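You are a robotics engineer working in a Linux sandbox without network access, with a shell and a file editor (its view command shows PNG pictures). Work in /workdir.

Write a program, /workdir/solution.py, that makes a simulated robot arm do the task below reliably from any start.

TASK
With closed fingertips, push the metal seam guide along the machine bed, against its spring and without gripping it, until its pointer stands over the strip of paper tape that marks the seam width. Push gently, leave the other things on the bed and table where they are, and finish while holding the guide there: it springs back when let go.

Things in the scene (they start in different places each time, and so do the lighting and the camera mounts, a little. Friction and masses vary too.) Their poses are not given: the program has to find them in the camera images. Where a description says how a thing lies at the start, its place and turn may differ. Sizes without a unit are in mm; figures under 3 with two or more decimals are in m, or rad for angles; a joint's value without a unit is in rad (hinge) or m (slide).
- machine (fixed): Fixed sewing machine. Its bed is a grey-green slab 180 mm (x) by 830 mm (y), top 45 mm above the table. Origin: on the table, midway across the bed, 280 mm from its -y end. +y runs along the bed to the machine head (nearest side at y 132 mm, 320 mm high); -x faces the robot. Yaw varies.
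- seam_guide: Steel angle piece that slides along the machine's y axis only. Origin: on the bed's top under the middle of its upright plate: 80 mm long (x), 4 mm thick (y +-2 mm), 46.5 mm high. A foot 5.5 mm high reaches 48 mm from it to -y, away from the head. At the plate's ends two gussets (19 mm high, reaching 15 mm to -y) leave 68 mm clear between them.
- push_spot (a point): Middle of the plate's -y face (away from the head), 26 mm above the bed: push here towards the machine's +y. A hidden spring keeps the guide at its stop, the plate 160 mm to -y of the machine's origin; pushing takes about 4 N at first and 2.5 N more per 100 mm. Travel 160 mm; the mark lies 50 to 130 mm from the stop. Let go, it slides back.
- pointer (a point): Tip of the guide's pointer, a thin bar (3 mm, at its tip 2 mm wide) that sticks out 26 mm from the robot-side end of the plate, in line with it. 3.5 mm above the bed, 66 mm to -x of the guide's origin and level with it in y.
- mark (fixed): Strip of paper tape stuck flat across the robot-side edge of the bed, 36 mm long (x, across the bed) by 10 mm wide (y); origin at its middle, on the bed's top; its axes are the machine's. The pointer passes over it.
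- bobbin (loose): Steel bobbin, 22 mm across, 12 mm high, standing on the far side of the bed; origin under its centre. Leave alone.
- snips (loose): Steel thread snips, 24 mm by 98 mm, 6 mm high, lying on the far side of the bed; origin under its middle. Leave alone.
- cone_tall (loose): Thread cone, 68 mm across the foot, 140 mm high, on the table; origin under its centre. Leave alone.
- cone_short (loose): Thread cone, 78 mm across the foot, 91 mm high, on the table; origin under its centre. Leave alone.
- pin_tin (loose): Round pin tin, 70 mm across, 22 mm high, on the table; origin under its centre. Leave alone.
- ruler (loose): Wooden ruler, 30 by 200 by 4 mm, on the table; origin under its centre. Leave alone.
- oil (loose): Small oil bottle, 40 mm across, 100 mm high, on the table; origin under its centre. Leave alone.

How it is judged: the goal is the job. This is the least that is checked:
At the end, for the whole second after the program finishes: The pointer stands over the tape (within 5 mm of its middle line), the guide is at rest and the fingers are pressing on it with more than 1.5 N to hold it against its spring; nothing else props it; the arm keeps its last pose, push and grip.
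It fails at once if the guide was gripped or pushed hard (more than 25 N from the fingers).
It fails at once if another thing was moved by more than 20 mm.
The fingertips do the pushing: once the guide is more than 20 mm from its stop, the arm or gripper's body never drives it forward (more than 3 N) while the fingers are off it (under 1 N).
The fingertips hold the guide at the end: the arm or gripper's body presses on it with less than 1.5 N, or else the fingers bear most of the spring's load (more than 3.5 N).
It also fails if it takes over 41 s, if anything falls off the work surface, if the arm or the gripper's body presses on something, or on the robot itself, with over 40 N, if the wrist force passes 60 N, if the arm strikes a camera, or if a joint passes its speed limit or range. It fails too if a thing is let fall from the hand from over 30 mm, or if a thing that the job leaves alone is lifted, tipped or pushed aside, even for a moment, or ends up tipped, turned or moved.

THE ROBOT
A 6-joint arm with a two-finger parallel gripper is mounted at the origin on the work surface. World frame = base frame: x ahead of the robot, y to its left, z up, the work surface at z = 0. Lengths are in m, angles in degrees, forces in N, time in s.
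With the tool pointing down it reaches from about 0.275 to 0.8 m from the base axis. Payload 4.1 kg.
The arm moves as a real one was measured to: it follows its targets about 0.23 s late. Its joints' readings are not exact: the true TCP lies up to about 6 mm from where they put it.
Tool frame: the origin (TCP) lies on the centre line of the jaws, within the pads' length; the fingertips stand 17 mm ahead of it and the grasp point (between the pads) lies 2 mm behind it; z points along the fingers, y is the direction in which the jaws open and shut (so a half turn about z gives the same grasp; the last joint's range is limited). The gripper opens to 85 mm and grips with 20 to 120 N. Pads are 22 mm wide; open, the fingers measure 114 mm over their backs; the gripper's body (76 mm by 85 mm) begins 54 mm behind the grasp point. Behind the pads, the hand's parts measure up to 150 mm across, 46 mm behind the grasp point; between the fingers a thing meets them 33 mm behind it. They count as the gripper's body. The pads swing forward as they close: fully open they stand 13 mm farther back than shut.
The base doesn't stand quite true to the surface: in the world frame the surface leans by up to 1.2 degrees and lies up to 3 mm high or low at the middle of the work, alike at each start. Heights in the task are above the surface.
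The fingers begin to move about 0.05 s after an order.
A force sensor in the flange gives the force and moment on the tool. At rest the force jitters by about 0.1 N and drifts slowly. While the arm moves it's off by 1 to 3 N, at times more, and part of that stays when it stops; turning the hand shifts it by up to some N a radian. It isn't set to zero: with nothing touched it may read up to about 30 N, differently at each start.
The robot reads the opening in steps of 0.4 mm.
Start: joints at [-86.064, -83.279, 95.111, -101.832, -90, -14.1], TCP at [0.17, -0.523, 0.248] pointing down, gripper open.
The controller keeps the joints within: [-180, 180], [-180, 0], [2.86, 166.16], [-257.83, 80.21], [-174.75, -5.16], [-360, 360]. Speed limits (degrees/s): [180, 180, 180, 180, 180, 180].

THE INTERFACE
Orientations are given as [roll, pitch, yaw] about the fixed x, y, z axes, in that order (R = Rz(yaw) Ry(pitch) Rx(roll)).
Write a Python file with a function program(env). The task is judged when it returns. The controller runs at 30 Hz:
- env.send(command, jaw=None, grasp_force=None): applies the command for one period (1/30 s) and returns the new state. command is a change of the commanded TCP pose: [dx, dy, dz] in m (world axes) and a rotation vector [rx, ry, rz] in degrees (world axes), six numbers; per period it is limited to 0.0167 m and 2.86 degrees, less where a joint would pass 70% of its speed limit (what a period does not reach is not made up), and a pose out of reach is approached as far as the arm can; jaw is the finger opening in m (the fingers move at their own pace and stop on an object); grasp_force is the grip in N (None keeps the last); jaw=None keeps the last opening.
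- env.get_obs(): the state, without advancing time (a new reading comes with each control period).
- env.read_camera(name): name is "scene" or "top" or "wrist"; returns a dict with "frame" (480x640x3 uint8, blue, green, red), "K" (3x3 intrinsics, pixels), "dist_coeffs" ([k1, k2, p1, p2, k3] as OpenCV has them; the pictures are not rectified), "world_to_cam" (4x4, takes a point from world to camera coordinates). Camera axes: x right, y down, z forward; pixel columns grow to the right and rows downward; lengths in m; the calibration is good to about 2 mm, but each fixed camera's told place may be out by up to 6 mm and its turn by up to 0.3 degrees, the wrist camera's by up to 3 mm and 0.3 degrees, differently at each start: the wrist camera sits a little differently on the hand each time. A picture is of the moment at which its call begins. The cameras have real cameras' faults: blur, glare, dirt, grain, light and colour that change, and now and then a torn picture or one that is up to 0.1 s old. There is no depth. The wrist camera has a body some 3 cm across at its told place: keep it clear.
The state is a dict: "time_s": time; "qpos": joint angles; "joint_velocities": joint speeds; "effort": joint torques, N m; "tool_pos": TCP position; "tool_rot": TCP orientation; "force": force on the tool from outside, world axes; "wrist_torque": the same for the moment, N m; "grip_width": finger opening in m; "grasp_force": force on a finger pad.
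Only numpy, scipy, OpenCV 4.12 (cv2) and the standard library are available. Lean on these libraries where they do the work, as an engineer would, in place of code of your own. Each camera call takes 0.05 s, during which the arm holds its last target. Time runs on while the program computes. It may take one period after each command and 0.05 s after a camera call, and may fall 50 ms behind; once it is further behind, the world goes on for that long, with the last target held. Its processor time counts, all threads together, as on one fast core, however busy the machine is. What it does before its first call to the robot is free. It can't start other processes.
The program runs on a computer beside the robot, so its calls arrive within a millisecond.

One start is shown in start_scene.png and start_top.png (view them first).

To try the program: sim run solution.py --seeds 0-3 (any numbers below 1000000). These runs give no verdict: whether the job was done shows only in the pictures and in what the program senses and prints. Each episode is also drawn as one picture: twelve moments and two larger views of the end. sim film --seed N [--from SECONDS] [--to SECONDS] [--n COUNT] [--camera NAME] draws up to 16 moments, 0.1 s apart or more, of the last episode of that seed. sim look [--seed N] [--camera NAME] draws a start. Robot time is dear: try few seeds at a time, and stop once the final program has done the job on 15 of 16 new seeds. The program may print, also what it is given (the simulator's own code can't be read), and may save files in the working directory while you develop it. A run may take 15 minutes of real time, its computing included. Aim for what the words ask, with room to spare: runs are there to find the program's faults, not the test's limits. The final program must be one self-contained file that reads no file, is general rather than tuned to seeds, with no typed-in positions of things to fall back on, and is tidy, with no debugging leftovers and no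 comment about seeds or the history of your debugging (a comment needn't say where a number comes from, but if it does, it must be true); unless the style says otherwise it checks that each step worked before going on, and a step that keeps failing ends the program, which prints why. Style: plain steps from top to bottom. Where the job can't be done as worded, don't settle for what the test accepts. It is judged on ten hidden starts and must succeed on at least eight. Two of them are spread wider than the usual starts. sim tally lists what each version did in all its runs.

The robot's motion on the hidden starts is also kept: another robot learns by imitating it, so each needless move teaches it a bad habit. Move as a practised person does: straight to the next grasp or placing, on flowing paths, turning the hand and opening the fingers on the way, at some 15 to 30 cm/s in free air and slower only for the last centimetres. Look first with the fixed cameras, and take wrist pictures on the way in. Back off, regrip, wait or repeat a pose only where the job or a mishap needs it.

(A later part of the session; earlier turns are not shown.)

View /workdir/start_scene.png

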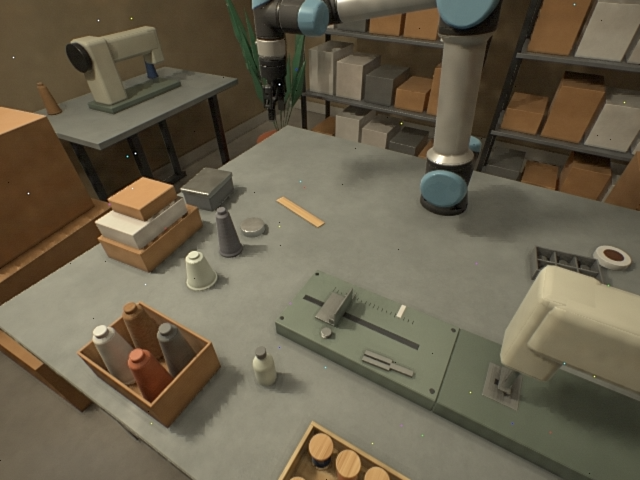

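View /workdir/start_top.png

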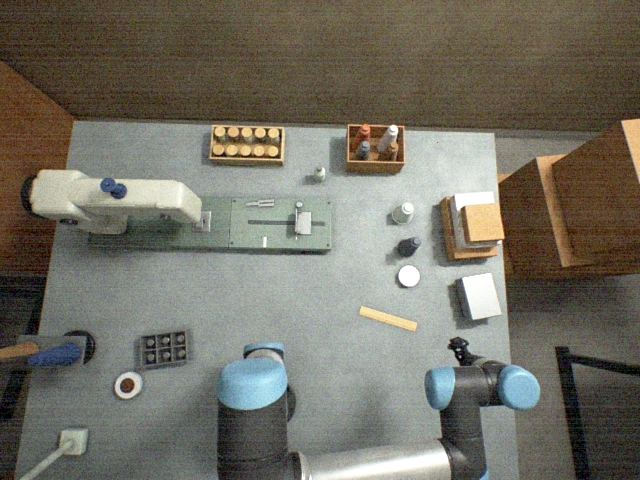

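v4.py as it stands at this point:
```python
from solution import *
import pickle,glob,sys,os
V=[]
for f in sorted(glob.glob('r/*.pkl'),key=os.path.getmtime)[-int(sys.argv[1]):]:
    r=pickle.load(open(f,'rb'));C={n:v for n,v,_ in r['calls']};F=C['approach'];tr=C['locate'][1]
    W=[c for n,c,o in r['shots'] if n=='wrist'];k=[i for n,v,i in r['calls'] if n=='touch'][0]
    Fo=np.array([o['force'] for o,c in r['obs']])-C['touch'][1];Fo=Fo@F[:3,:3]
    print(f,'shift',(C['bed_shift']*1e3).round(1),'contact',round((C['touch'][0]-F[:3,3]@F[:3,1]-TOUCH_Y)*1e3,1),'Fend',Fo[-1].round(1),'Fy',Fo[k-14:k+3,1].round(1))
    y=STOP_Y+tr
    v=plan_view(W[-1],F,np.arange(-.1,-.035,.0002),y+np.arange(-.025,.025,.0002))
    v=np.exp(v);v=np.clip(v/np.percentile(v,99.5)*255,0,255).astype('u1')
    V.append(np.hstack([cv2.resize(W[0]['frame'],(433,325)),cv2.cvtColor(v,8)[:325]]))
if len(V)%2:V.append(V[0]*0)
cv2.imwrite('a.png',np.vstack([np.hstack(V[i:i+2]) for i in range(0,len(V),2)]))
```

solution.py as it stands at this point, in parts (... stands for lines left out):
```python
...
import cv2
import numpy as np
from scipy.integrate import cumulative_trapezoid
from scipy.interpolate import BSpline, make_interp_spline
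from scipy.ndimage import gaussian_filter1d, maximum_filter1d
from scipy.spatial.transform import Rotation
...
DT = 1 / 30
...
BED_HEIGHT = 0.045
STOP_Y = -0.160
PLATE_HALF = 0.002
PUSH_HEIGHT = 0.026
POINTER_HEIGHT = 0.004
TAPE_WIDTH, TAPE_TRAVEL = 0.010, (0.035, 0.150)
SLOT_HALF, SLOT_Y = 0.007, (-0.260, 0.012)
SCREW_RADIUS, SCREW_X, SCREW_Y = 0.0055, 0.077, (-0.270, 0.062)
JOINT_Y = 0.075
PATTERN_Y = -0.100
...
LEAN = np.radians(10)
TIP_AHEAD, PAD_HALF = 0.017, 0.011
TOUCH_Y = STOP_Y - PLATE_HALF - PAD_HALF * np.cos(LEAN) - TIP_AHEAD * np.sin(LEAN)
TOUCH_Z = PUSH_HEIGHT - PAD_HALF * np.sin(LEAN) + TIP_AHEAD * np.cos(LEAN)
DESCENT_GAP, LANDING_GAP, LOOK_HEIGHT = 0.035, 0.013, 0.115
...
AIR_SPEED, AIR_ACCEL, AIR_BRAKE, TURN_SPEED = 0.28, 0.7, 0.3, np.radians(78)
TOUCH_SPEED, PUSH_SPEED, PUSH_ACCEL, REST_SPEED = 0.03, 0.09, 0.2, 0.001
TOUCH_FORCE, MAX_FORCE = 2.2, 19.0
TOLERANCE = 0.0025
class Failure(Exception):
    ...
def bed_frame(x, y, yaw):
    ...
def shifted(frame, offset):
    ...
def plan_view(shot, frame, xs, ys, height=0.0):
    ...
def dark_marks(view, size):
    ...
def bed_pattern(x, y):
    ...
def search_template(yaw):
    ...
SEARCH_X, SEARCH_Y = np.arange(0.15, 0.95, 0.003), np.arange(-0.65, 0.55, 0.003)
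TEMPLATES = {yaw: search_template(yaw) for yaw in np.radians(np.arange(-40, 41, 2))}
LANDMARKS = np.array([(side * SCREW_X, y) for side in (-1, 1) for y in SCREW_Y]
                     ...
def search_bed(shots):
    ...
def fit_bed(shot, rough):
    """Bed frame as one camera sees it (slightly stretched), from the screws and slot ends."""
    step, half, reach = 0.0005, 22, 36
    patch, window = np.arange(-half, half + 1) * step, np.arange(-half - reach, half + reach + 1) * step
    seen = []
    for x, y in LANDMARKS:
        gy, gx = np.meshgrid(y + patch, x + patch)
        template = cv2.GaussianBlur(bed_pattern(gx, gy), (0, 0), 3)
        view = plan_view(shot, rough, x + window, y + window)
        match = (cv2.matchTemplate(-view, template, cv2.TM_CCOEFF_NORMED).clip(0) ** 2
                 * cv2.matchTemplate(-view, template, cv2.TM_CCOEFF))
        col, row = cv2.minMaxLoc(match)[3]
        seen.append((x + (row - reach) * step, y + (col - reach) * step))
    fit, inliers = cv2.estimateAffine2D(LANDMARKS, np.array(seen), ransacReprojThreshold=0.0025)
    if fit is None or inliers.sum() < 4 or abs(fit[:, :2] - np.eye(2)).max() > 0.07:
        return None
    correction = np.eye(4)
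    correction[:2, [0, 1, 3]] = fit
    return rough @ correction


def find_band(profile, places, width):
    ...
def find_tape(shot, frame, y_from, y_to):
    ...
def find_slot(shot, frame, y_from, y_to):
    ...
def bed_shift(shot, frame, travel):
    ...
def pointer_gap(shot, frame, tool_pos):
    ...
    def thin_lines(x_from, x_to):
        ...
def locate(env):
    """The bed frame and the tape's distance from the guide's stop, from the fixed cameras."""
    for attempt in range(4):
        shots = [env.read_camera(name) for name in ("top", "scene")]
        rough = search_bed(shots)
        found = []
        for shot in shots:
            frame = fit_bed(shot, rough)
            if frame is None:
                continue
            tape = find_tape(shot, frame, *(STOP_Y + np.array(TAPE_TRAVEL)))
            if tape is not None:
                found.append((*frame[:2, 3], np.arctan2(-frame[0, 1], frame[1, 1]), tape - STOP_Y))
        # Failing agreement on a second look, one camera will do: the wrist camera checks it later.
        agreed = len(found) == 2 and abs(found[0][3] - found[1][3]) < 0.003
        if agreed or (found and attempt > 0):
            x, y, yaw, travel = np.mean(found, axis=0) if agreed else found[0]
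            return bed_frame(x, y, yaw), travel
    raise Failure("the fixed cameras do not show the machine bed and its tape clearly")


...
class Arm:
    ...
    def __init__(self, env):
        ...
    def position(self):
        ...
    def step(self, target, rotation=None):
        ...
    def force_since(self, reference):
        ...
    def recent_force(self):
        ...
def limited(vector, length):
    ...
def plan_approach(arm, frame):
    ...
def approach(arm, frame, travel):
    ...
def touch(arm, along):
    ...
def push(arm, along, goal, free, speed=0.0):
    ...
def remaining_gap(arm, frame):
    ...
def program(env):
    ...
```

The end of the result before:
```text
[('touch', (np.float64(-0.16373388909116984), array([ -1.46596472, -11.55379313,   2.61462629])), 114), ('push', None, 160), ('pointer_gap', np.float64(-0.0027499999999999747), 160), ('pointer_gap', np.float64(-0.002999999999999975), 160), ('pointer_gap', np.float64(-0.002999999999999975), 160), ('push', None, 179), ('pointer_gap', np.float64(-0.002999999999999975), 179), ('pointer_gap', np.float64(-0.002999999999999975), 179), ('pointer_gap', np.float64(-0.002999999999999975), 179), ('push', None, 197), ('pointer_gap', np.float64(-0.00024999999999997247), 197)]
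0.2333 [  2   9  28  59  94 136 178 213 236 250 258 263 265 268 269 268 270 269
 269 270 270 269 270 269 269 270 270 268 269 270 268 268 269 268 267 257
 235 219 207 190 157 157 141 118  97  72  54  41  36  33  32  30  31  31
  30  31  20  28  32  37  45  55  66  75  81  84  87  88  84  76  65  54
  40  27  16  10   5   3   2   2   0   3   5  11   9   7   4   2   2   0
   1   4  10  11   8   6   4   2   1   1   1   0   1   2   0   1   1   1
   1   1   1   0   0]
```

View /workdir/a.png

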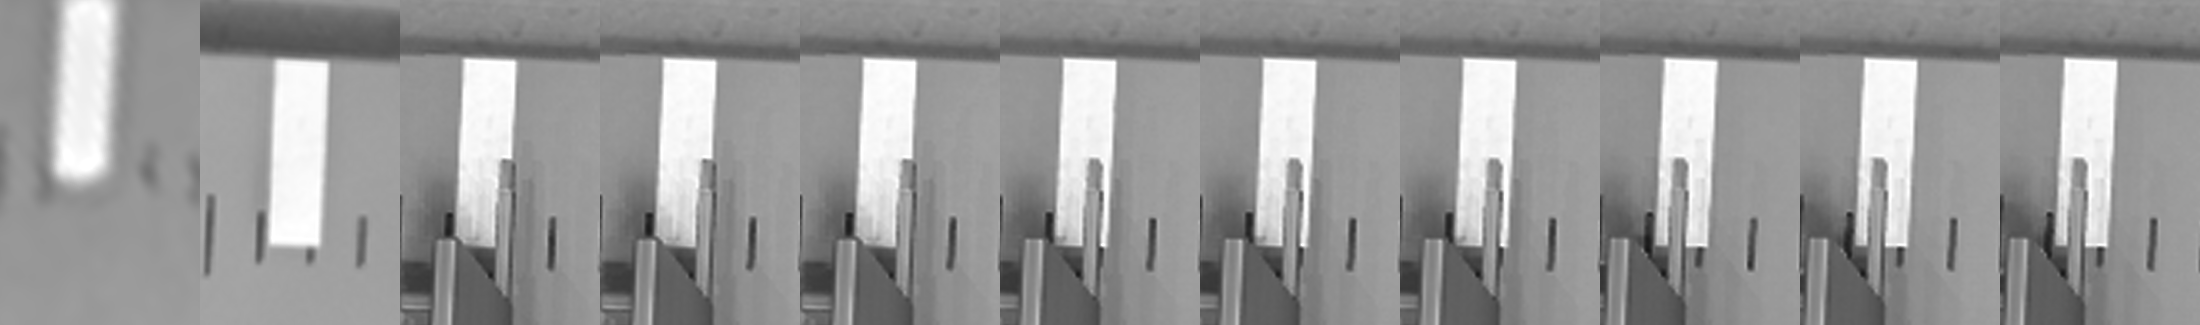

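```bash
cd /workdir; cat > t5.py <<'E'
import solution as S
from solution import *
import pickle
r=pickle.load(open('r/0.0733_16f.pkl','rb'));sh=[c for n,c,o in r['shots'] if n!='wrist']
o=cv2.estimateAffine2D
def spy(a,b,**k):
    f,i=o(a,b,**k);print(((b-a)*1e3).round(1).tolist(),i.ravel(),f.round(3).tolist());return f,i
cv2.estimateAffine2D=spy;V=[]
for k in(0,2):
    T=search_bed(sh[k:k+2]);row=[]
    for s in sh[k:k+2]:
        F=fit_bed(s,T);print(None if F is None else find_tape(s,F,-.125,-.01)+.16)
        v=plan_view(s,T,np.arange(-.11,.11,.0006),np.arange(-.31,.11,.0006));row.append(np.clip((v-np.median(v))*200+128,0,255).astype('u1'))
    V.append(np.hstack(row))
cv2.imwrite('a.png',np.vstack(V))
E
python3 t5.py
```

View /workdir/a.png

```text
[[17.5, -3.0], [-0.5, -0.5], [15.0, 12.5], [4.0, -6.0], [16.5, 12.0], [18.0, 18.0]] [0 0 1 1 1 0] [[0.976, -0.033, 0.008], [-0.001, 0.944, -0.002]]
None
[[3.5, -1.5], [-2.5, -0.5], [1.0, -0.5], [-3.5, 0.5], [2.0, 0.0], [-2.0, -0.5]] [1 1 1 1 1 1] [[0.989, -0.016, -0.002], [0.006, 1.002, -0.0]]
0.06750000000000003
[[13.0, 17.0], [5.5, 2.0], [9.0, 9.5], [9.5, -9.0], [11.5, 11.5], [14.5, -3.0]] [1 1 1 0 1 0] [[0.974, -0.023, 0.005], [-0.049, 0.956, 0.001]]
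0.07325000000000004
[[-2.5, 1.0], [3.5, 2.5], [-5.0, -3.0], [2.5, -2.5], [-3.0, 0.0], [1.5, -0.5]] [1 1 1 1 1 1] [[0.989, 0.019, 0.002], [-0.029, 1.002, -0.0]]
0.06725000000000003
```

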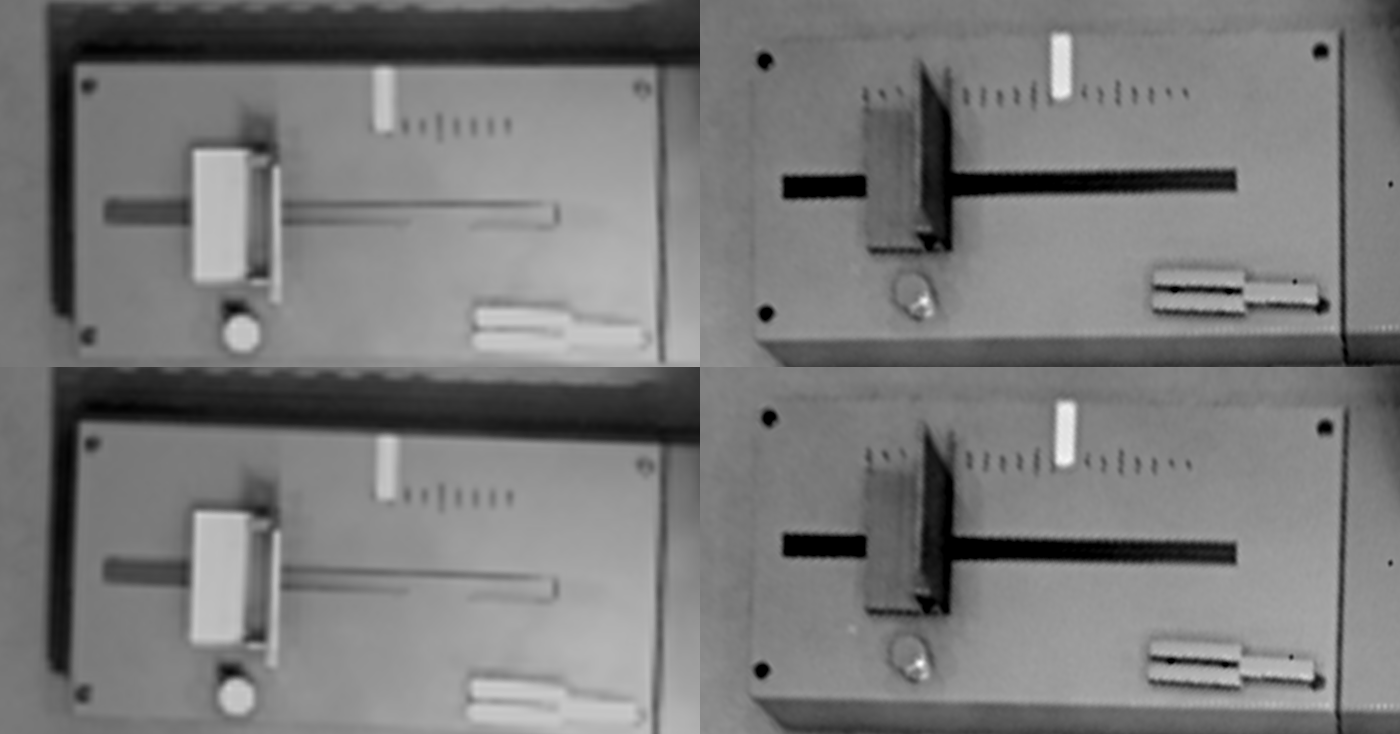

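```bash
cd /workdir; python3 - <<'E'
s=open('solution.py').read()
def rep(a,b):
    global s
    assert a in s,a
    s=s.replace(a,b)
rep('''"""Bed frame as one camera sees it (slightly stretched), from the screws and slot ends."""''',
'''"""Bed frame as one camera sees it (slightly stretched) and how many landmarks support it."""''')
rep("0.0005, 22, 36","0.0005, 22, 42")
rep('''    patch, window = np.arange(-half, half + 1) * step, np.arange(-half - reach, half + reach + 1) * step
''','''    patch = np.arange(-half, half + 1) * step
    window = np.arange(-half - reach, half + reach + 1) * step
''')
rep('''    if fit is None or inliers.sum() < 4 or abs(fit[:, :2] - np.eye(2)).max() > 0.07:
        return None
''','''    if fit is None or abs(fit[:, :2] - np.eye(2)).max() > 0.07 or abs(fit[1, 1] - 1) > 0.035:
        return rough, 0
''')
rep("    return rough @ correction","    return rough @ correction, inliers.sum()")
a=s.index("        found = []\n");b=s.index('    raise Failure("the fixed cameras')
s=s[:a]+'''        found, support = [], []
        for shot in shots:
            frame, count = fit_bed(shot, rough)
            tape = find_tape(shot, frame, *(STOP_Y + np.array(TAPE_TRAVEL)))
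            if count >= 4 and tape is not None:
                found.append((*frame[:2, 3], np.arctan2(-frame[0, 1], frame[1, 1]), tape - STOP_Y))
                support.append(count)
        if len(found) == 2 and abs(found[0][3] - found[1][3]) < 0.003:
            x, y, yaw, travel = np.mean(found, axis=0)
        elif found and (max(support) >= 5 or attempt > 0):
            # Glare can spoil one view; the wrist camera checks the other one later.
            x, y, yaw, travel = found[np.argmax(support)]
        else:
            continue
        return bed_frame(x, y, yaw), travel
'''+s[b:]
open('solution.py','w').write(s)
E
cat > t6.py <<'E'
from solution import *
import pickle,glob
class E:
    def __init__(s,sh): s.sh=sh;s.n=0
    def read_camera(s,n): s.n+=1;return s.sh[(s.n-1)%len(s.sh)]
for f in sorted(glob.glob('r/*')+glob.glob('old/*')):
    r=pickle.load(open(f,'rb'));sh=[c for n,c,o in r['shots'] if n!='wrist'];e=E(sh);F,t=locate(e);T=search_bed(sh[:2])
    print(f,round(t*1e3,1),e.n,[(int(fit_bed(s,T)[1]),round(1e3*(.16+(find_tape(s,fit_bed(s,T)[0],-.125,-.01) or -.16)),1)) for s in sh[:2]])
E
python3 t6.py | sed 's/np.float64//g'; mv r/* old/; cat solution.py wrap.txt > dev.py; sim run dev.py --seeds 200-207 | grep -v -e drawn -e printed; python3 v4.py 8 | grep -v '^ '| cut -c1-80
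```

View /workdir/a.png

```text
old/0.0809_798.pkl 80.9 2 [(6, (81.0)), (6, (80.8))]
old/0.0823_086.pkl 82.3 2 [(6, (82.3)), (6, (82.3))]
old/0.0851_754.pkl 85.1 2 [(5, (85.0)), (6, (85.3))]
old/0.0860_45b.pkl 86.0 2 [(6, (85.5)), (5, (86.5))]
old/0.1100_69c.pkl 110.0 2 [(6, (110.3)), (6, (109.8))]
old/0.1248_0e5.pkl 124.9 2 [(6, (124.8)), (6, (125.0))]
r/0.0575_ed8.pkl 57.3 2 [(6, (57.3)), (4, (50.8))]
r/0.0586_42f.pkl 58.6 2 [(6, (59.3)), (5, (58.0))]
r/0.0625_4be.pkl 62.5 2 [(6, (63.0)), (6, (62.0))]
r/0.0733_16f.pkl 67.5 2 [(0, 0.0), (6, (67.5))]
r/0.0871_3ae.pkl 87.1 2 [(6, (87.0)), (6, (87.3))]
r/0.0990_fe3.pkl 99.0 2 [(6, (99.3)), (6, (98.8))]
r/0.1113_767.pkl 111.3 2 [(6, (111.3)), (6, (111.3))]
r/0.1246_e54.pkl 124.6 2 [(6, (124.8)), (4, (124.5))]
seed 200: ran (8.07 s)
  peaks (forces smoothed over 0.04 s; joint_speed as a share of its limit): {'wrist_N': 9.55, 'joint_speed': 0.29}
    Holding the guide with 6.6 N, its pointer 0.7 mm from the tape's middle.
    tag 0.0955_537
seed 201: ran (8.13 s)
  peaks (forces smoothed over 0.04 s; joint_speed as a share of its limit): {'wrist_N': 8.78, 'joint_speed': 0.28}
    Holding the guide with 6.1 N, its pointer 0.3 mm from the tape's middle.
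    tag 0.0921_d45
seed 202: ran (8.23 s)
  peaks (forces smoothed over 0.04 s; joint_speed as a share of its limit): {'wrist_N': 9.48, 'joint_speed': 0.3}
    Holding the guide with 6.1 N, its pointer 0.5 mm from the tape's middle.
    tag 0.0869_22e
seed 203: ran (8.37 s)
  peaks (forces smoothed over 0.04 s; joint_speed as a share of its limit): {'wrist_N': 10.76, 'joint_speed': 0.31}
    Holding the guide with 8.0 N, its pointer 0.7 mm from the tape's middle.
    tag 0.1203_0ba
seed 204: ran (7.77 s)
  peaks (forces smoothed over 0.04 s; joint_speed as a share of its limit): {'wrist_N': 8.81, 'joint_speed': 0.28}
    Holding the guide with 5.7 N, its pointer 0.5 mm from the tape's middle.
    tag 0.0669_c88
seed 205: ran (7.67 s)
  peaks (forces smoothed over 0.04 s; joint_speed as a share of its limit): {'wrist_N': 7.84, 'joint_speed': 0.32}
    Holding the guide with 5.7 N, its pointer 0.5 mm from the tape's middle.
    tag 0.0613_aaa
seed 206: ran (7.73 s)
  peaks (forces smoothed over 0.04 s; joint_speed as a share of its limit): {'wrist_N': 8.54, 'joint_speed': 0.32}
    Holding the guide with 6.2 N, its pointer 1.0 mm from the tape's middle.
    tag 0.0598_165
seed 207: ran (8.0 s)
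  peaks (forces smoothed over 0.04 s; joint_speed as a share of its limit): {'wrist_N': 8.79, 'joint_speed': 0.31}
    Holding the guide with 6.7 N, its pointer 0.7 mm from the tape's middle.
    tag 0.0889_b0a
8 run
r/0.0955_537.pkl shift [3.3 2.3 0. ] contact 2.6 Fend [-1.2 -6.8  6.3] Fy [ 0.1 
r/0.1203_0ba.pkl shift [  3.5 -12.2   0. ] contact 3.7 Fend [-0.8 -8.   8.3] Fy 
r/0.0921_d45.pkl shift [ 3.3 -3.7  0. ] contact 1.7 Fend [ 0.6 -6.2  5.7] Fy [-0
r/0.0869_22e.pkl shift [-1.  -3.7  0. ] contact 4.7 Fend [ 0.1 -6.3  6.9] Fy [-0
r/0.0613_aaa.pkl shift [4.3 1.  0. ] contact -0.4 Fend [ 1.1 -5.9  5.1] Fy [ 0.4
r/0.0669_c88.pkl shift [-0.7  0.8  0. ] contact 2.7 Fend [-1.2 -5.8  6.6] Fy [ 0
r/0.0598_165.pkl shift [ 1.8 -3.5  0. ] contact 2.6 Fend [-1.2 -6.2  6.2] Fy [-0
r/0.0889_b0a.pkl shift [7.3 1.8 0. ] contact -0.4 Fend [-0.3 -6.7  6.3] Fy [ 0.2
```

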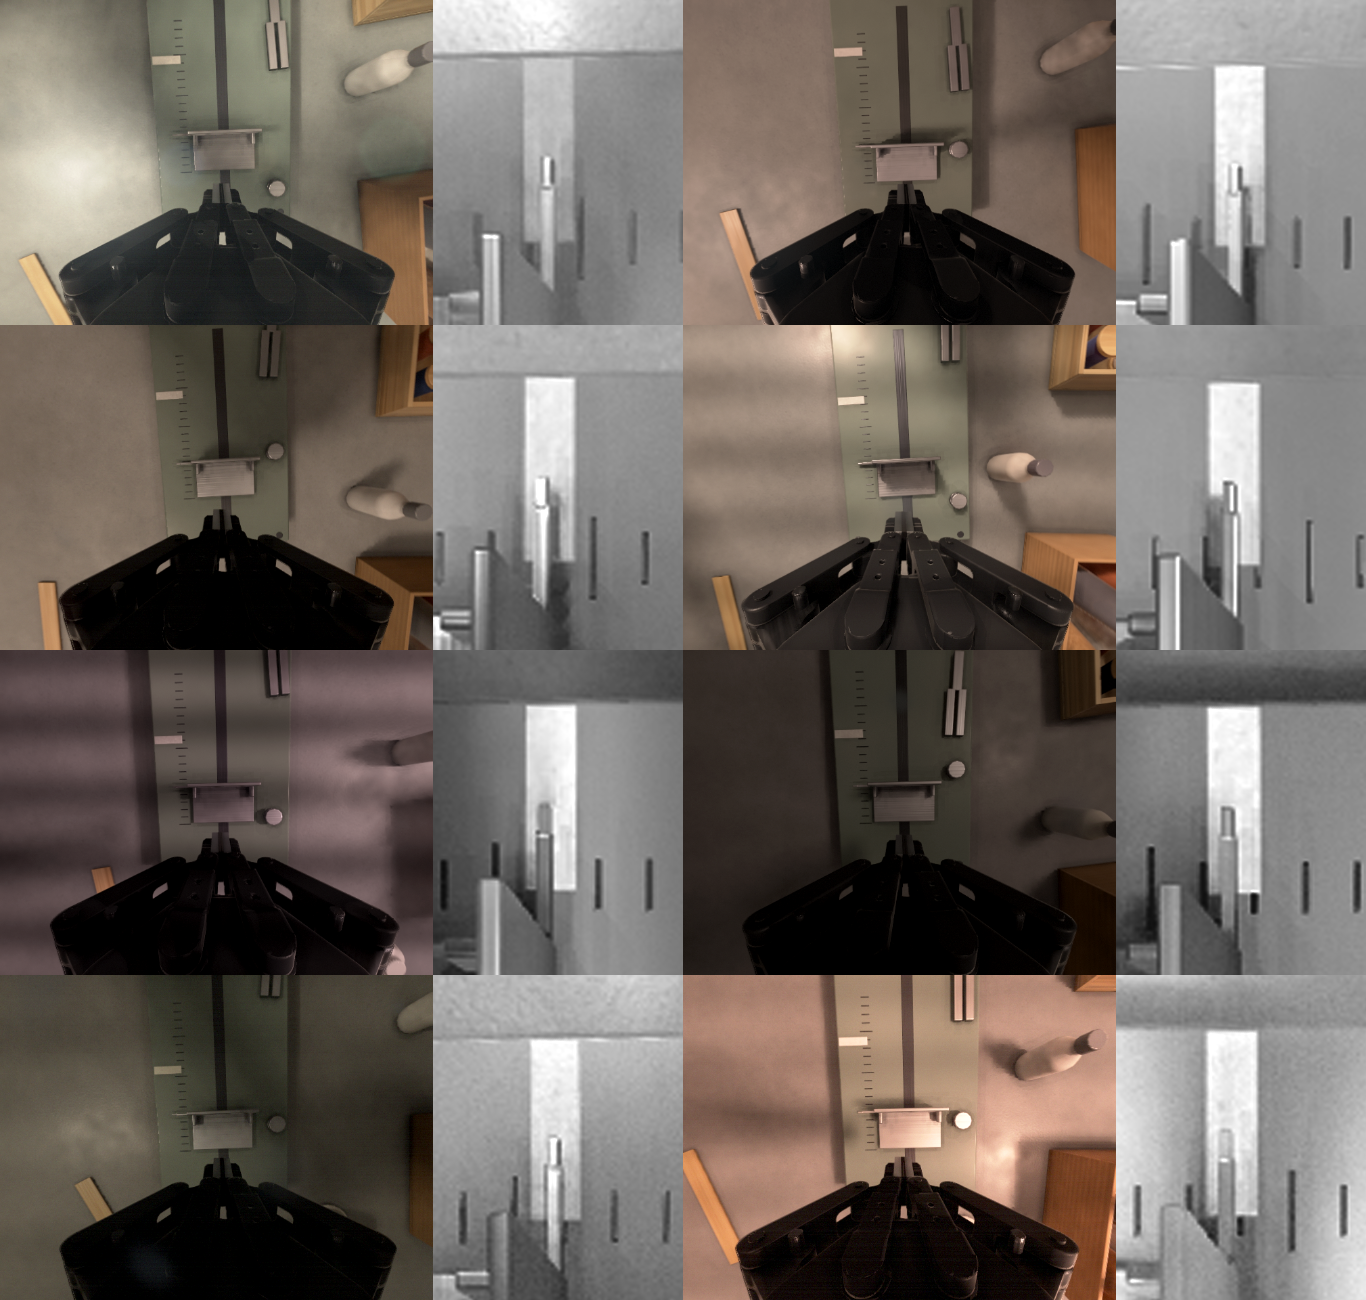

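```bash
cd /workdir; sim run solution.py --seeds 300-307 | grep -v -e printed; python3 - <<'E'
import cv2,glob,numpy as np
V=[cv2.imread(glob.glob(f'pics/film_*_{s}.png')[0])[675:] for s in range(300,308)]
V=[np.hstack([v[130:380,130:470],cv2.resize(v[80:330,600:1200],(600,250))]) for v in V]
cv2.imwrite('a.png',np.vstack([np.hstack(V[i:i+2]) for i in range(0,8,2)]))
E
sim tally; cat solution.py
```

View /workdir/a.png

```text
seed 300: ran (7.3 s)
  peaks (forces smoothed over 0.04 s; joint_speed as a share of its limit): {'wrist_N': 10.61, 'joint_speed': 0.33}
    Holding the guide with 7.1 N, its pointer 0.5 mm from the tape's middle.
seed 301: ran (7.37 s)
  peaks (forces smoothed over 0.04 s; joint_speed as a share of its limit): {'wrist_N': 10.29, 'joint_speed': 0.32}
    Holding the guide with 6.9 N, its pointer 0.5 mm from the tape's middle.
seed 302: ran (6.87 s)
  peaks (forces smoothed over 0.04 s; joint_speed as a share of its limit): {'wrist_N': 8.14, 'joint_speed': 0.3}
    Holding the guide with 5.8 N, its pointer 0.2 mm from the tape's middle.
seed 303: ran (6.6 s)
  peaks (forces smoothed over 0.04 s; joint_speed as a share of its limit): {'wrist_N': 8.24, 'joint_speed': 0.29}
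    Holding the guide with 5.1 N, its pointer 0.5 mm from the tape's middle.
seed 304: ran (7.17 s)
  peaks (forces smoothed over 0.04 s; joint_speed as a share of its limit): {'wrist_N': 10.33, 'joint_speed': 0.3}
    Holding the guide with 7.1 N, its pointer 0.5 mm from the tape's middle.
seed 305: ran (7.1 s)
  peaks (forces smoothed over 0.04 s; joint_speed as a share of its limit): {'wrist_N': 9.74, 'joint_speed': 0.3}
    Holding the guide with 6.1 N, its pointer 0.5 mm from the tape's middle.
seed 306: ran (7.43 s)
  peaks (forces smoothed over 0.04 s; joint_speed as a share of its limit): {'wrist_N': 10.62, 'joint_speed': 0.28}
    Holding the guide with 7.2 N, its pointer 0.0 mm from the tape's middle.
seed 307: ran (6.7 s)
  peaks (forces smoothed over 0.04 s; joint_speed as a share of its limit): {'wrist_N': 8.25, 'joint_speed': 0.3}
    Holding the guide with 5.9 N, its pointer 0.3 mm from the tape's middle.
seed 300 drawn, picture: /workdir/pics/film_37_300.png
seed 301 drawn, picture: /workdir/pics/film_37_301.png
seed 302 drawn, picture: /workdir/pics/film_37_302.png
seed 303 drawn, picture: /workdir/pics/film_37_303.png
seed 304 drawn, picture: /workdir/pics/film_37_304.png
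seed 305 drawn, picture: /workdir/pics/film_37_305.png
seed 306 drawn, picture: /workdir/pics/film_37_306.png
seed 307 drawn, picture: /workdir/pics/film_37_307.png
8 run
version 1, grab.py: 6 runs, on seeds 0-5; peak wrist force 0 N, highest fall 0 mm, largest shift of a thing to be left alone 0 mm
version 2, ex.py: 1 runs, on seeds 2; peak wrist force 11 N, highest fall 0 mm, largest shift of a thing to be left alone 0 mm
version 3, dev.py: 6 runs, on seeds 0-5; peak wrist force 10 N, highest fall 0 mm, largest shift of a thing to be left alone 0 mm
version 4, dev.py: 8 runs, on seeds 100-107; peak wrist force 10 N, highest fall 0 mm, largest shift of a thing to be left alone 0 mm
version 5, dev.py: 8 runs, on seeds 200-207; peak wrist force 11 N, highest fall 0 mm, largest shift of a thing to be left alone 0 mm
version 6, solution.py as it stands: 8 runs, on seeds 300-307; peak wrist force 11 N, highest fall 0 mm, largest shift of a thing to be left alone 0 mm
"""Push the seam guide along the machine bed until its pointer stands over the tape.

The fixed cameras give the machine's pose and the tape's distance from the guide's stop.
The closed fingertips come down behind the guide's plate, feel it, and push it that far.
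The wrist camera then checks the pointer against the tape.
Lengths are in m, angles in rad. The bed frame is the machine's frame, raised to the bed's top.
"""
import cv2
import numpy as np
from scipy.integrate import cumulative_trapezoid
from scipy.interpolate import BSpline, make_interp_spline
from scipy.ndimage import gaussian_filter1d, maximum_filter1d
from scipy.spatial.transform import Rotation

cv2.setNumThreads(1)
DT = 1 / 30

# The machine, in the bed frame.
BED_HEIGHT = 0.045
STOP_Y = -0.160
PLATE_HALF = 0.002
PUSH_HEIGHT = 0.026
POINTER_HEIGHT = 0.004
TAPE_WIDTH, TAPE_TRAVEL = 0.010, (0.035, 0.150)
SLOT_HALF, SLOT_Y = 0.007, (-0.260, 0.012)
SCREW_RADIUS, SCREW_X, SCREW_Y = 0.0055, 0.077, (-0.270, 0.062)
JOINT_Y = 0.075
PATTERN_Y = -0.100

# The hand leans back so that the very tips touch the plate, and its camera faces the tape.
LEAN = np.radians(10)
TIP_AHEAD, PAD_HALF = 0.017, 0.011
TOUCH_Y = STOP_Y - PLATE_HALF - PAD_HALF * np.cos(LEAN) - TIP_AHEAD * np.sin(LEAN)
TOUCH_Z = PUSH_HEIGHT - PAD_HALF * np.sin(LEAN) + TIP_AHEAD * np.cos(LEAN)
DESCENT_GAP, LANDING_GAP, LOOK_HEIGHT = 0.035, 0.013, 0.115

# Motion and force.
AIR_SPEED, AIR_ACCEL, AIR_BRAKE, TURN_SPEED = 0.28, 0.7, 0.3, np.radians(78)
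TOUCH_SPEED, PUSH_SPEED, PUSH_ACCEL, REST_SPEED = 0.03, 0.09, 0.2, 0.001
TOUCH_FORCE, MAX_FORCE = 2.2, 19.0
TOLERANCE = 0.0025


class Failure(Exception):
    """A step did not work; the message says why."""


# ---------------------------------------------------------------- pictures

def bed_frame(x, y, yaw):
    frame = np.eye(4)
    frame[:3, :3] = Rotation.from_euler("z", yaw).as_matrix()
    frame[:3, 3] = x, y, BED_HEIGHT
    return frame


def shifted(frame, offset):
    """The frame moved by an offset given in its own axes."""
    moved = frame.copy()
    moved[:3, 3] += frame[:3, :3] @ offset
    return moved


def plan_view(shot, frame, xs, ys, height=0.0):
    """Log brightness on a level plane of the frame; rows follow xs, columns follow ys."""
    y, x = np.meshgrid(ys, xs)
    to_cam = np.asarray(shot["world_to_cam"]) @ frame
    to_pixel = np.asarray(shot["K"]) @ to_cam[:3]
    uvw = np.stack([x, y, np.full_like(x, height), np.ones_like(x)], -1) @ to_pixel.T
    grey = cv2.cvtColor(shot["frame"], cv2.COLOR_BGR2GRAY).astype(np.float32)
    pixels = (uvw[..., :2] / uvw[..., 2:]).astype(np.float32)
    return cv2.remap(np.log(grey + 8), pixels, None, cv2.INTER_CUBIC,
                     borderMode=cv2.BORDER_REPLICATE)


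def dark_marks(view, size):
    """How much darker than their surroundings the marks narrower than size pixels are."""
    kernel = cv2.getStructuringElement(cv2.MORPH_RECT, (size, size))
    smooth = cv2.GaussianBlur(view, (0, 0), 0.8)
    return np.minimum(cv2.morphologyEx(smooth, cv2.MORPH_BLACKHAT, kernel), 0.4)


def bed_pattern(x, y):
    """The bed's dark marks: the slot (but for where the guide rests), the joint and the screws."""
    covered = (y > STOP_Y - 0.050) & (y < STOP_Y + 0.005)
    marks = (abs(x) < SLOT_HALF) & (y > SLOT_Y[0]) & (y < SLOT_Y[1]) & ~covered
    marks |= (abs(y - JOINT_Y) < 0.001) & (abs(x) < 0.090)
    for screw_y in SCREW_Y:
        marks |= np.hypot(abs(x) - SCREW_X, y - screw_y) < SCREW_RADIUS
    return marks.astype(np.float32)


def search_template(yaw):
    """The bed's pattern at one yaw on the search grid, with zero local mean."""
    gy, gx = np.meshgrid(np.arange(-205, 206) * 0.001, np.arange(-187, 188) * 0.001)
    c, s = np.cos(yaw), np.sin(yaw)
    marks = bed_pattern(gx * c + gy * s, gy * c - gx * s + PATTERN_Y)
    marks = cv2.resize(marks, None, fx=1 / 3, fy=1 / 3, interpolation=cv2.INTER_AREA)
    marks = cv2.GaussianBlur(marks, (0, 0), 1)
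    marks -= cv2.GaussianBlur(marks, (0, 0), 4)
    return marks / np.linalg.norm(marks)


SEARCH_X, SEARCH_Y = np.arange(0.15, 0.95, 0.003), np.arange(-0.65, 0.55, 0.003)
TEMPLATES = {yaw: search_template(yaw) for yaw in np.radians(np.arange(-40, 41, 2))}
LANDMARKS = np.array([(side * SCREW_X, y) for side in (-1, 1) for y in SCREW_Y]
                     + [(0, y) for y in SLOT_Y])


def search_bed(shots):
    """Rough bed frame: where the pattern best matches the pictures taken together."""
    marks = sum(dark_marks(plan_view(shot, bed_frame(0, 0, 0), SEARCH_X, SEARCH_Y), 9)
                for shot in shots)
    matches = []
    for yaw, template in TEMPLATES.items():
        _, score, _, (col, row) = cv2.minMaxLoc(cv2.matchTemplate(marks, template, cv2.TM_CCORR))
        rows, cols = template.shape
        matches.append((score, SEARCH_X[row + rows // 2], SEARCH_Y[col + cols // 2], yaw))
    _, x, y, yaw = max(matches)
    return bed_frame(x + PATTERN_Y * np.sin(yaw), y - PATTERN_Y * np.cos(yaw), yaw)


def fit_bed(shot, rough):
    """Bed frame as one camera sees it (slightly stretched) and how many landmarks support it."""
    step, half, reach = 0.0005, 22, 42
    patch = np.arange(-half, half + 1) * step
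    window = np.arange(-half - reach, half + reach + 1) * step
    seen = []
    for x, y in LANDMARKS:
        gy, gx = np.meshgrid(y + patch, x + patch)
        template = cv2.GaussianBlur(bed_pattern(gx, gy), (0, 0), 3)
        view = plan_view(shot, rough, x + window, y + window)
        match = (cv2.matchTemplate(-view, template, cv2.TM_CCOEFF_NORMED).clip(0) ** 2
                 * cv2.matchTemplate(-view, template, cv2.TM_CCOEFF))
        col, row = cv2.minMaxLoc(match)[3]
        seen.append((x + (row - reach) * step, y + (col - reach) * step))
    fit, inliers = cv2.estimateAffine2D(LANDMARKS, np.array(seen), ransacReprojThreshold=0.0025)
    if fit is None or abs(fit[:, :2] - np.eye(2)).max() > 0.07 or abs(fit[1, 1] - 1) > 0.035:
        return rough, 0
    correction = np.eye(4)
    correction[:2, [0, 1, 3]] = fit
    return rough @ correction, inliers.sum()


def find_band(profile, places, width):
    """Middle of the clearest bright band of this width in a profile, or None."""
    step = places[1] - places[0]
    count = round(width / step)
    edge = gaussian_filter1d(profile, 0.00125 / step, order=1) * 0.003 / step
    contrast = np.sqrt(edge[:-count].clip(0) * (-edge[count:]).clip(0))
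    best = contrast.argmax()
    return places[best] + width / 2 if contrast[best] > 0.06 else None


def find_tape(shot, frame, y_from, y_to):
    """The y of the tape's middle line, or None."""
    ys = np.arange(y_from - TAPE_WIDTH, y_to + TAPE_WIDTH, 0.00025)
    view = plan_view(shot, frame, np.arange(-0.085, -0.069, 0.001), ys)
    return find_band(np.median(view, axis=0), ys, TAPE_WIDTH)


def find_slot(shot, frame, y_from, y_to):
    """The x of the slot's middle line, or None."""
    xs = np.arange(-0.035, 0.035, 0.00025)
    view = plan_view(shot, frame, xs, np.arange(y_from, y_to, 0.001))
    return find_band(-np.median(view, axis=1), xs, 2 * SLOT_HALF)


def bed_shift(shot, frame, travel):
    """How far from the frame the wrist camera sees the bed, by its slot and tape."""
    x = find_slot(shot, frame, STOP_Y + 0.030, STOP_Y + 0.100)
    if x is None:
        return np.zeros(3)
    tape = STOP_Y + travel
    y = find_tape(shot, shifted(frame, [x, 0, 0]), tape - 0.020, tape + 0.020)
    return np.array([x, 0.0 if y is None else y - tape, 0.0])


def pointer_gap(shot, frame, tool_pos):
    """How far the tape's middle lies ahead of the pointer while the fingertips hold the plate."""
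    expected = (tool_pos - frame[:3, 3]) @ frame[:3, 1] - TOUCH_Y + STOP_Y
    tape = find_tape(shot, frame, expected - 0.030, expected + 0.030)
    if tape is None:
        return None
    step = 0.00025
    ys = expected + np.arange(-0.013, 0.006, step)

    def thin_lines(x_from, x_to):
        view = plan_view(shot, frame, np.arange(x_from, x_to, 0.0005), ys, POINTER_HEIGHT)
        return abs(gaussian_filter1d(view.mean(axis=0), 2, order=2, truncate=6))

    # The tape's edges run on beyond the pointer's tip, so they can be taken away.
    at_tip, beyond_tip = thin_lines(-0.066, -0.062), thin_lines(-0.082, -0.072)
    bar = gaussian_filter1d((at_tip - 1.5 * maximum_filter1d(beyond_tip, 5)).clip(0), 0.0012 / step)
    return tape - ys[bar.argmax()] if bar.max() > 0.001 else None


def locate(env):
    """The bed frame and the tape's distance from the guide's stop, from the fixed cameras."""
    for attempt in range(4):
        shots = [env.read_camera(name) for name in ("top", "scene")]
        rough = search_bed(shots)
        found, support = [], []
        for shot in shots:
            frame, count = fit_bed(shot, rough)
            tape = find_tape(shot, frame, *(STOP_Y + np.array(TAPE_TRAVEL)))
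            if count >= 4 and tape is not None:
                found.append((*frame[:2, 3], np.arctan2(-frame[0, 1], frame[1, 1]), tape - STOP_Y))
                support.append(count)
        if len(found) == 2 and abs(found[0][3] - found[1][3]) < 0.003:
            x, y, yaw, travel = np.mean(found, axis=0)
        elif found and (max(support) >= 5 or attempt > 0):
            # Glare can spoil one view; the wrist camera checks the other one later.
            x, y, yaw, travel = found[np.argmax(support)]
        else:
            continue
        return bed_frame(x, y, yaw), travel
    raise Failure("the fixed cameras do not show the machine bed and its tape clearly")


# ---------------------------------------------------------------- motion

class Arm:
    """Keeps the commanded pose and the latest readings. The fingers stay shut."""

    def __init__(self, env):
        self.env = env
        self.state = env.get_obs()
        self.target = np.array(self.state["tool_pos"])
        self.rotation = Rotation.from_euler("xyz", self.state["tool_rot"], degrees=True)
        self.forces = [np.array(self.state["force"])]

    @property
    def position(self):
        return np.array(self.state["tool_pos"])

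    def step(self, target, rotation=None):
        """Command one period's move towards a pose, within the controller's limits."""
        move, turn = target - self.target, np.zeros(3)
        if rotation is not None:
            turn = (rotation * self.rotation.inv()).as_rotvec(degrees=True)
        move, turn = limited(move, 0.016), limited(turn, 2.8)
        self.state = self.env.send(np.r_[move, turn], jaw=0.0, grasp_force=20.0)
        self.target = self.target + move
        self.rotation = Rotation.from_rotvec(turn, degrees=True) * self.rotation
        self.forces.append(np.array(self.state["force"]))

    def force_since(self, reference):
        return np.mean(self.forces[-2:], axis=0) - reference

    def recent_force(self):
        """The force reading of a moment ago."""
        return np.median(self.forces[-10:-3] or self.forces, axis=0)


def limited(vector, length):
    return vector * min(1.0, length / max(np.linalg.norm(vector), 1e-12))


def plan_approach(arm, frame):
    """Times, bed-frame points and hand yaws of one curve: across high up, down, then forwards."""
    start = frame[:3, :3].T @ (arm.target - frame[:3, 3])
    corners = [start, (0, TOUCH_Y - DESCENT_GAP, start[2]),
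               (0, TOUCH_Y - DESCENT_GAP, TOUCH_Z), (0, TOUCH_Y - LANDING_GAP, TOUCH_Z)]
    points = BSpline([0, 0, 0, 0.5, 1, 1, 1], np.array(corners), 2)(np.linspace(0, 1, 1000))
    lengths = np.linalg.norm(np.diff(points, axis=0), axis=1)
    done = np.cumsum(lengths) - lengths / 2
    ramps = np.minimum(np.sqrt(2 * AIR_ACCEL * done),
                       np.sqrt(TOUCH_SPEED ** 2 + 2 * AIR_BRAKE * (lengths.sum() - done)))

    start_yaw = arm.rotation.as_euler("xyz")[2]
    turn = np.arctan2(frame[1, 1], frame[0, 1]) - start_yaw
    turn_ramp = 0.3
    turn_time = abs(turn) / TURN_SPEED + turn_ramp
    for speed in np.arange(AIR_SPEED, 0.1, -0.005):
        times = np.r_[0, np.cumsum(lengths / np.minimum(ramps, speed))]
        if times[-1] > turn_time + 0.6:
            break
    rate = np.clip(np.minimum(times, turn_time - times) / turn_ramp, 0, 1)
    share = cumulative_trapezoid(rate, times, initial=0)
    share /= share[-1]
    return times, np.c_[points, start_yaw + turn * share, LEAN * share]


def approach(arm, frame, travel):
    """Bring the fingertips down behind the plate. Returns the frame as the wrist camera sees it."""
    times, poses = plan_approach(arm, frame)
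    pose_at = make_interp_spline(times, poses, k=1)
    began = arm.env.get_obs()["time_s"]
    shift, applied, elapsed = None, np.zeros(3), 0.0
    while elapsed < times[-1]:
        if shift is None and arm.position[2] - frame[2, 3] < LOOK_HEIGHT:
            shift = bed_shift(arm.env.read_camera("wrist"), frame, travel)
        if shift is not None:
            applied += limited(0.25 * (shift - applied), 0.002)
        elapsed = arm.env.get_obs()["time_s"] - began + DT
        *point, yaw, lean = pose_at(min(elapsed, times[-1]))
        arm.step(shifted(frame, point + applied)[:3, 3], Rotation.from_euler("xyz", [np.pi, -lean, yaw]))
        if np.linalg.norm(arm.force_since(arm.recent_force())) > 10:
            arm.step(arm.position + [0, 0, 0.010])
            raise Failure("the hand met something on its way to the guide")
    return shifted(frame, applied)


def touch(arm, along):
    """Creep forwards until the plate is felt. Returns where that was, and the free force reading."""
    places = [arm.position @ along]
    while places[-1] - places[0] < DESCENT_GAP + 0.015:
        arm.step(arm.target + along * TOUCH_SPEED * DT)
        places.append(arm.position @ along)
        free = arm.recent_force()
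        if all((free - force) @ along > TOUCH_FORCE for force in arm.forces[-2:]):
            return np.mean(places[-3:-1]), free
    raise Failure("the fingertips did not meet the guide's plate")


def push(arm, along, goal, free, speed=0.0):
    """Move the fingertips along the bed to the goal and let the arm come to rest."""
    while abs(left := goal - arm.target @ along) > 1e-5:
        speed = min(speed + PUSH_ACCEL * DT, PUSH_SPEED, np.sqrt(2 * PUSH_ACCEL * abs(left)))
        arm.step(arm.target + limited(along * left, speed * DT))
        if np.linalg.norm(arm.force_since(free)) > MAX_FORCE:
            arm.step(arm.position - along * 0.003)
            raise Failure("the guide resists more than its spring should")
    for _ in range(30):
        before = arm.position
        arm.step(arm.target)
        if abs((arm.position - before) @ along) < REST_SPEED * DT and abs(goal - arm.position @ along) < 0.002:
            return
    raise Failure("the arm did not come to rest at the end of the push")


def remaining_gap(arm, frame):
    """The gap from pointer to tape. One that calls for a move must show in most of three pictures."""
    gaps = []
    for _ in range(3):
        gap = pointer_gap(arm.env.read_camera("wrist"), frame, arm.position)
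        if gap is not None:
            if abs(gap) <= TOLERANCE:
                return gap
            gaps.append(gap)
    if len(gaps) < 2 or np.ptp(gaps) > TOLERANCE:
        raise Failure("holding the guide at the measured distance, but the wrist camera cannot confirm it")
    return np.median(gaps)


def program(env):
    try:
        # 1. Find the machine and the tape.
        frame, travel = locate(env)
        along = frame[:3, 1]

        # 2. Come down behind the guide, closing the fingers and turning the hand on the way.
        arm = Arm(env)
        frame = approach(arm, frame, travel)

        # 3. Feel the plate, then push it as far as the tape lies from the stop.
        contact, free = touch(arm, along)
        push(arm, along, contact + travel, free, TOUCH_SPEED)

        # 4. Check the hold and the pointer; move again only if the pointer is off.
        for corrections_left in (2, 1, 0):
            load = -arm.force_since(free) @ along
            if load < TOUCH_FORCE:
                raise Failure("the fingertips are no longer pressing on the guide")
            gap = remaining_gap(arm, frame)
            if abs(gap) <= TOLERANCE:
                print(f"Holding the guide with {load:.1f} N, "
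                      f"its pointer {abs(gap) * 1000:.1f} mm from the tape's middle.")
                return
            if corrections_left:
                push(arm, along, arm.target @ along + gap, free)
        raise Failure(f"the pointer stays {abs(gap) * 1000:.1f} mm from the tape's middle")
    except Failure as failure:
        print("Stopped:", failure)
```

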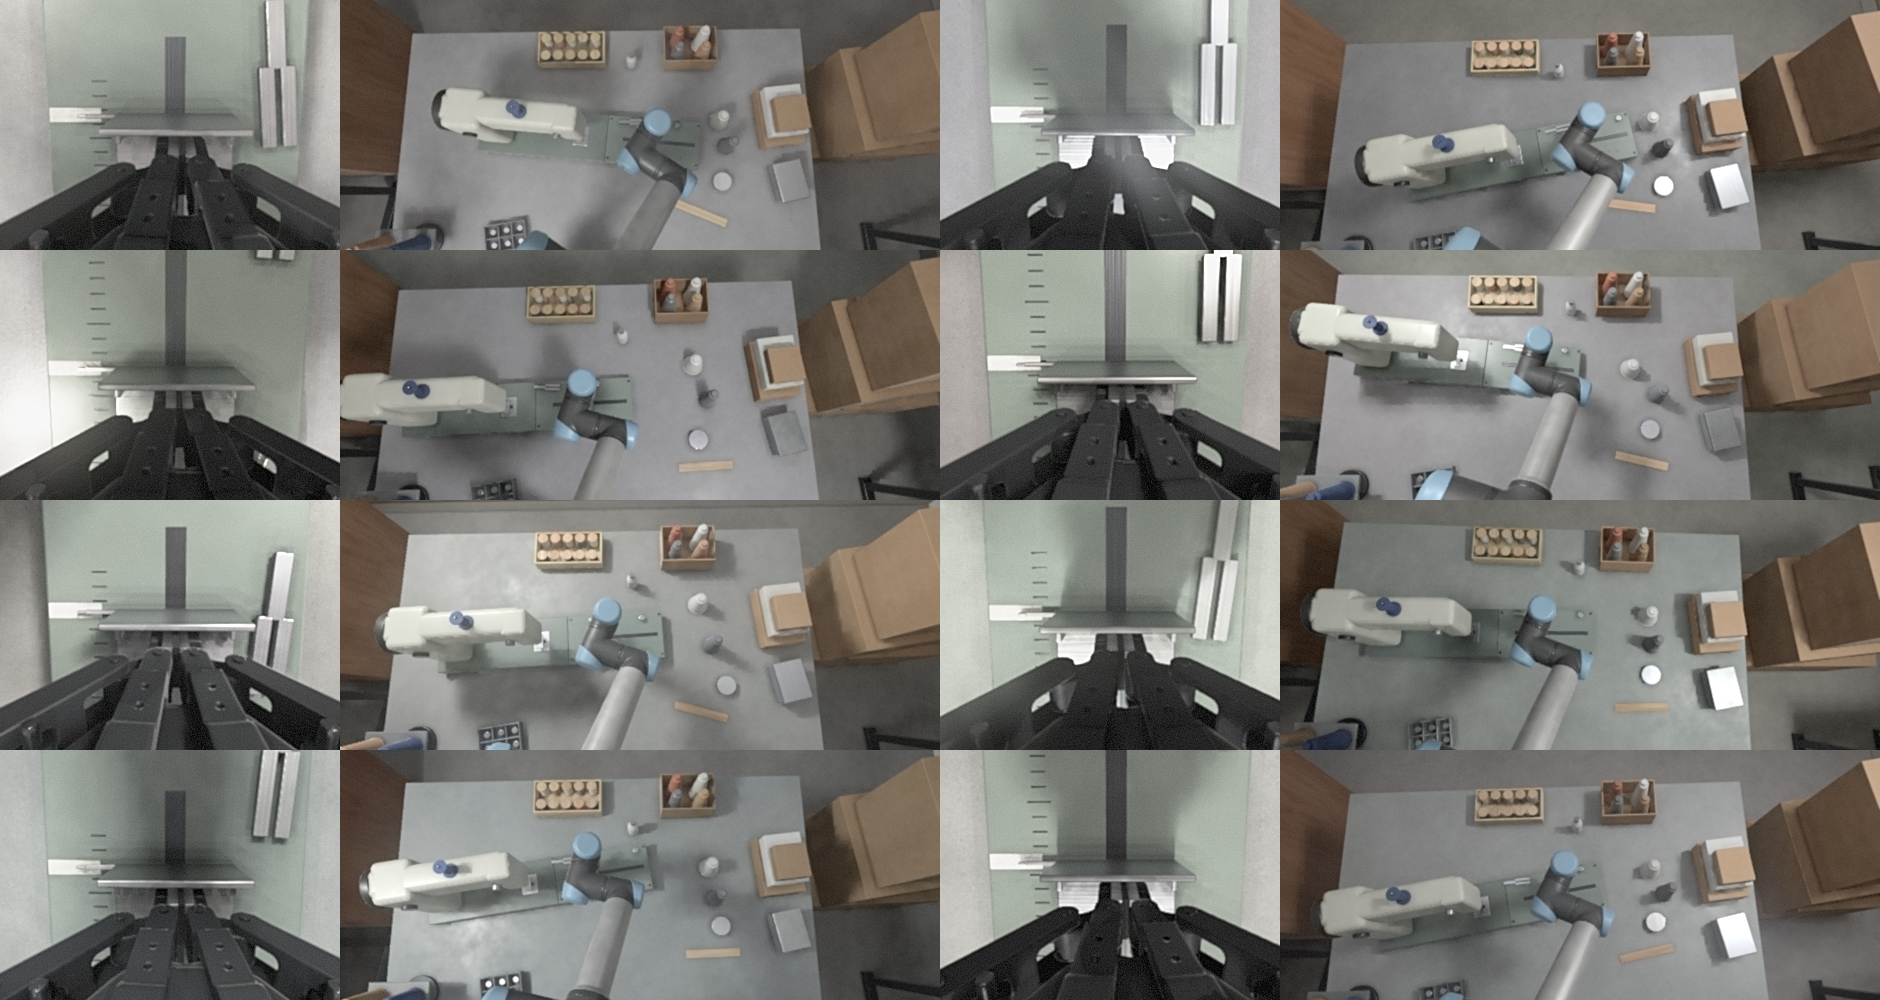

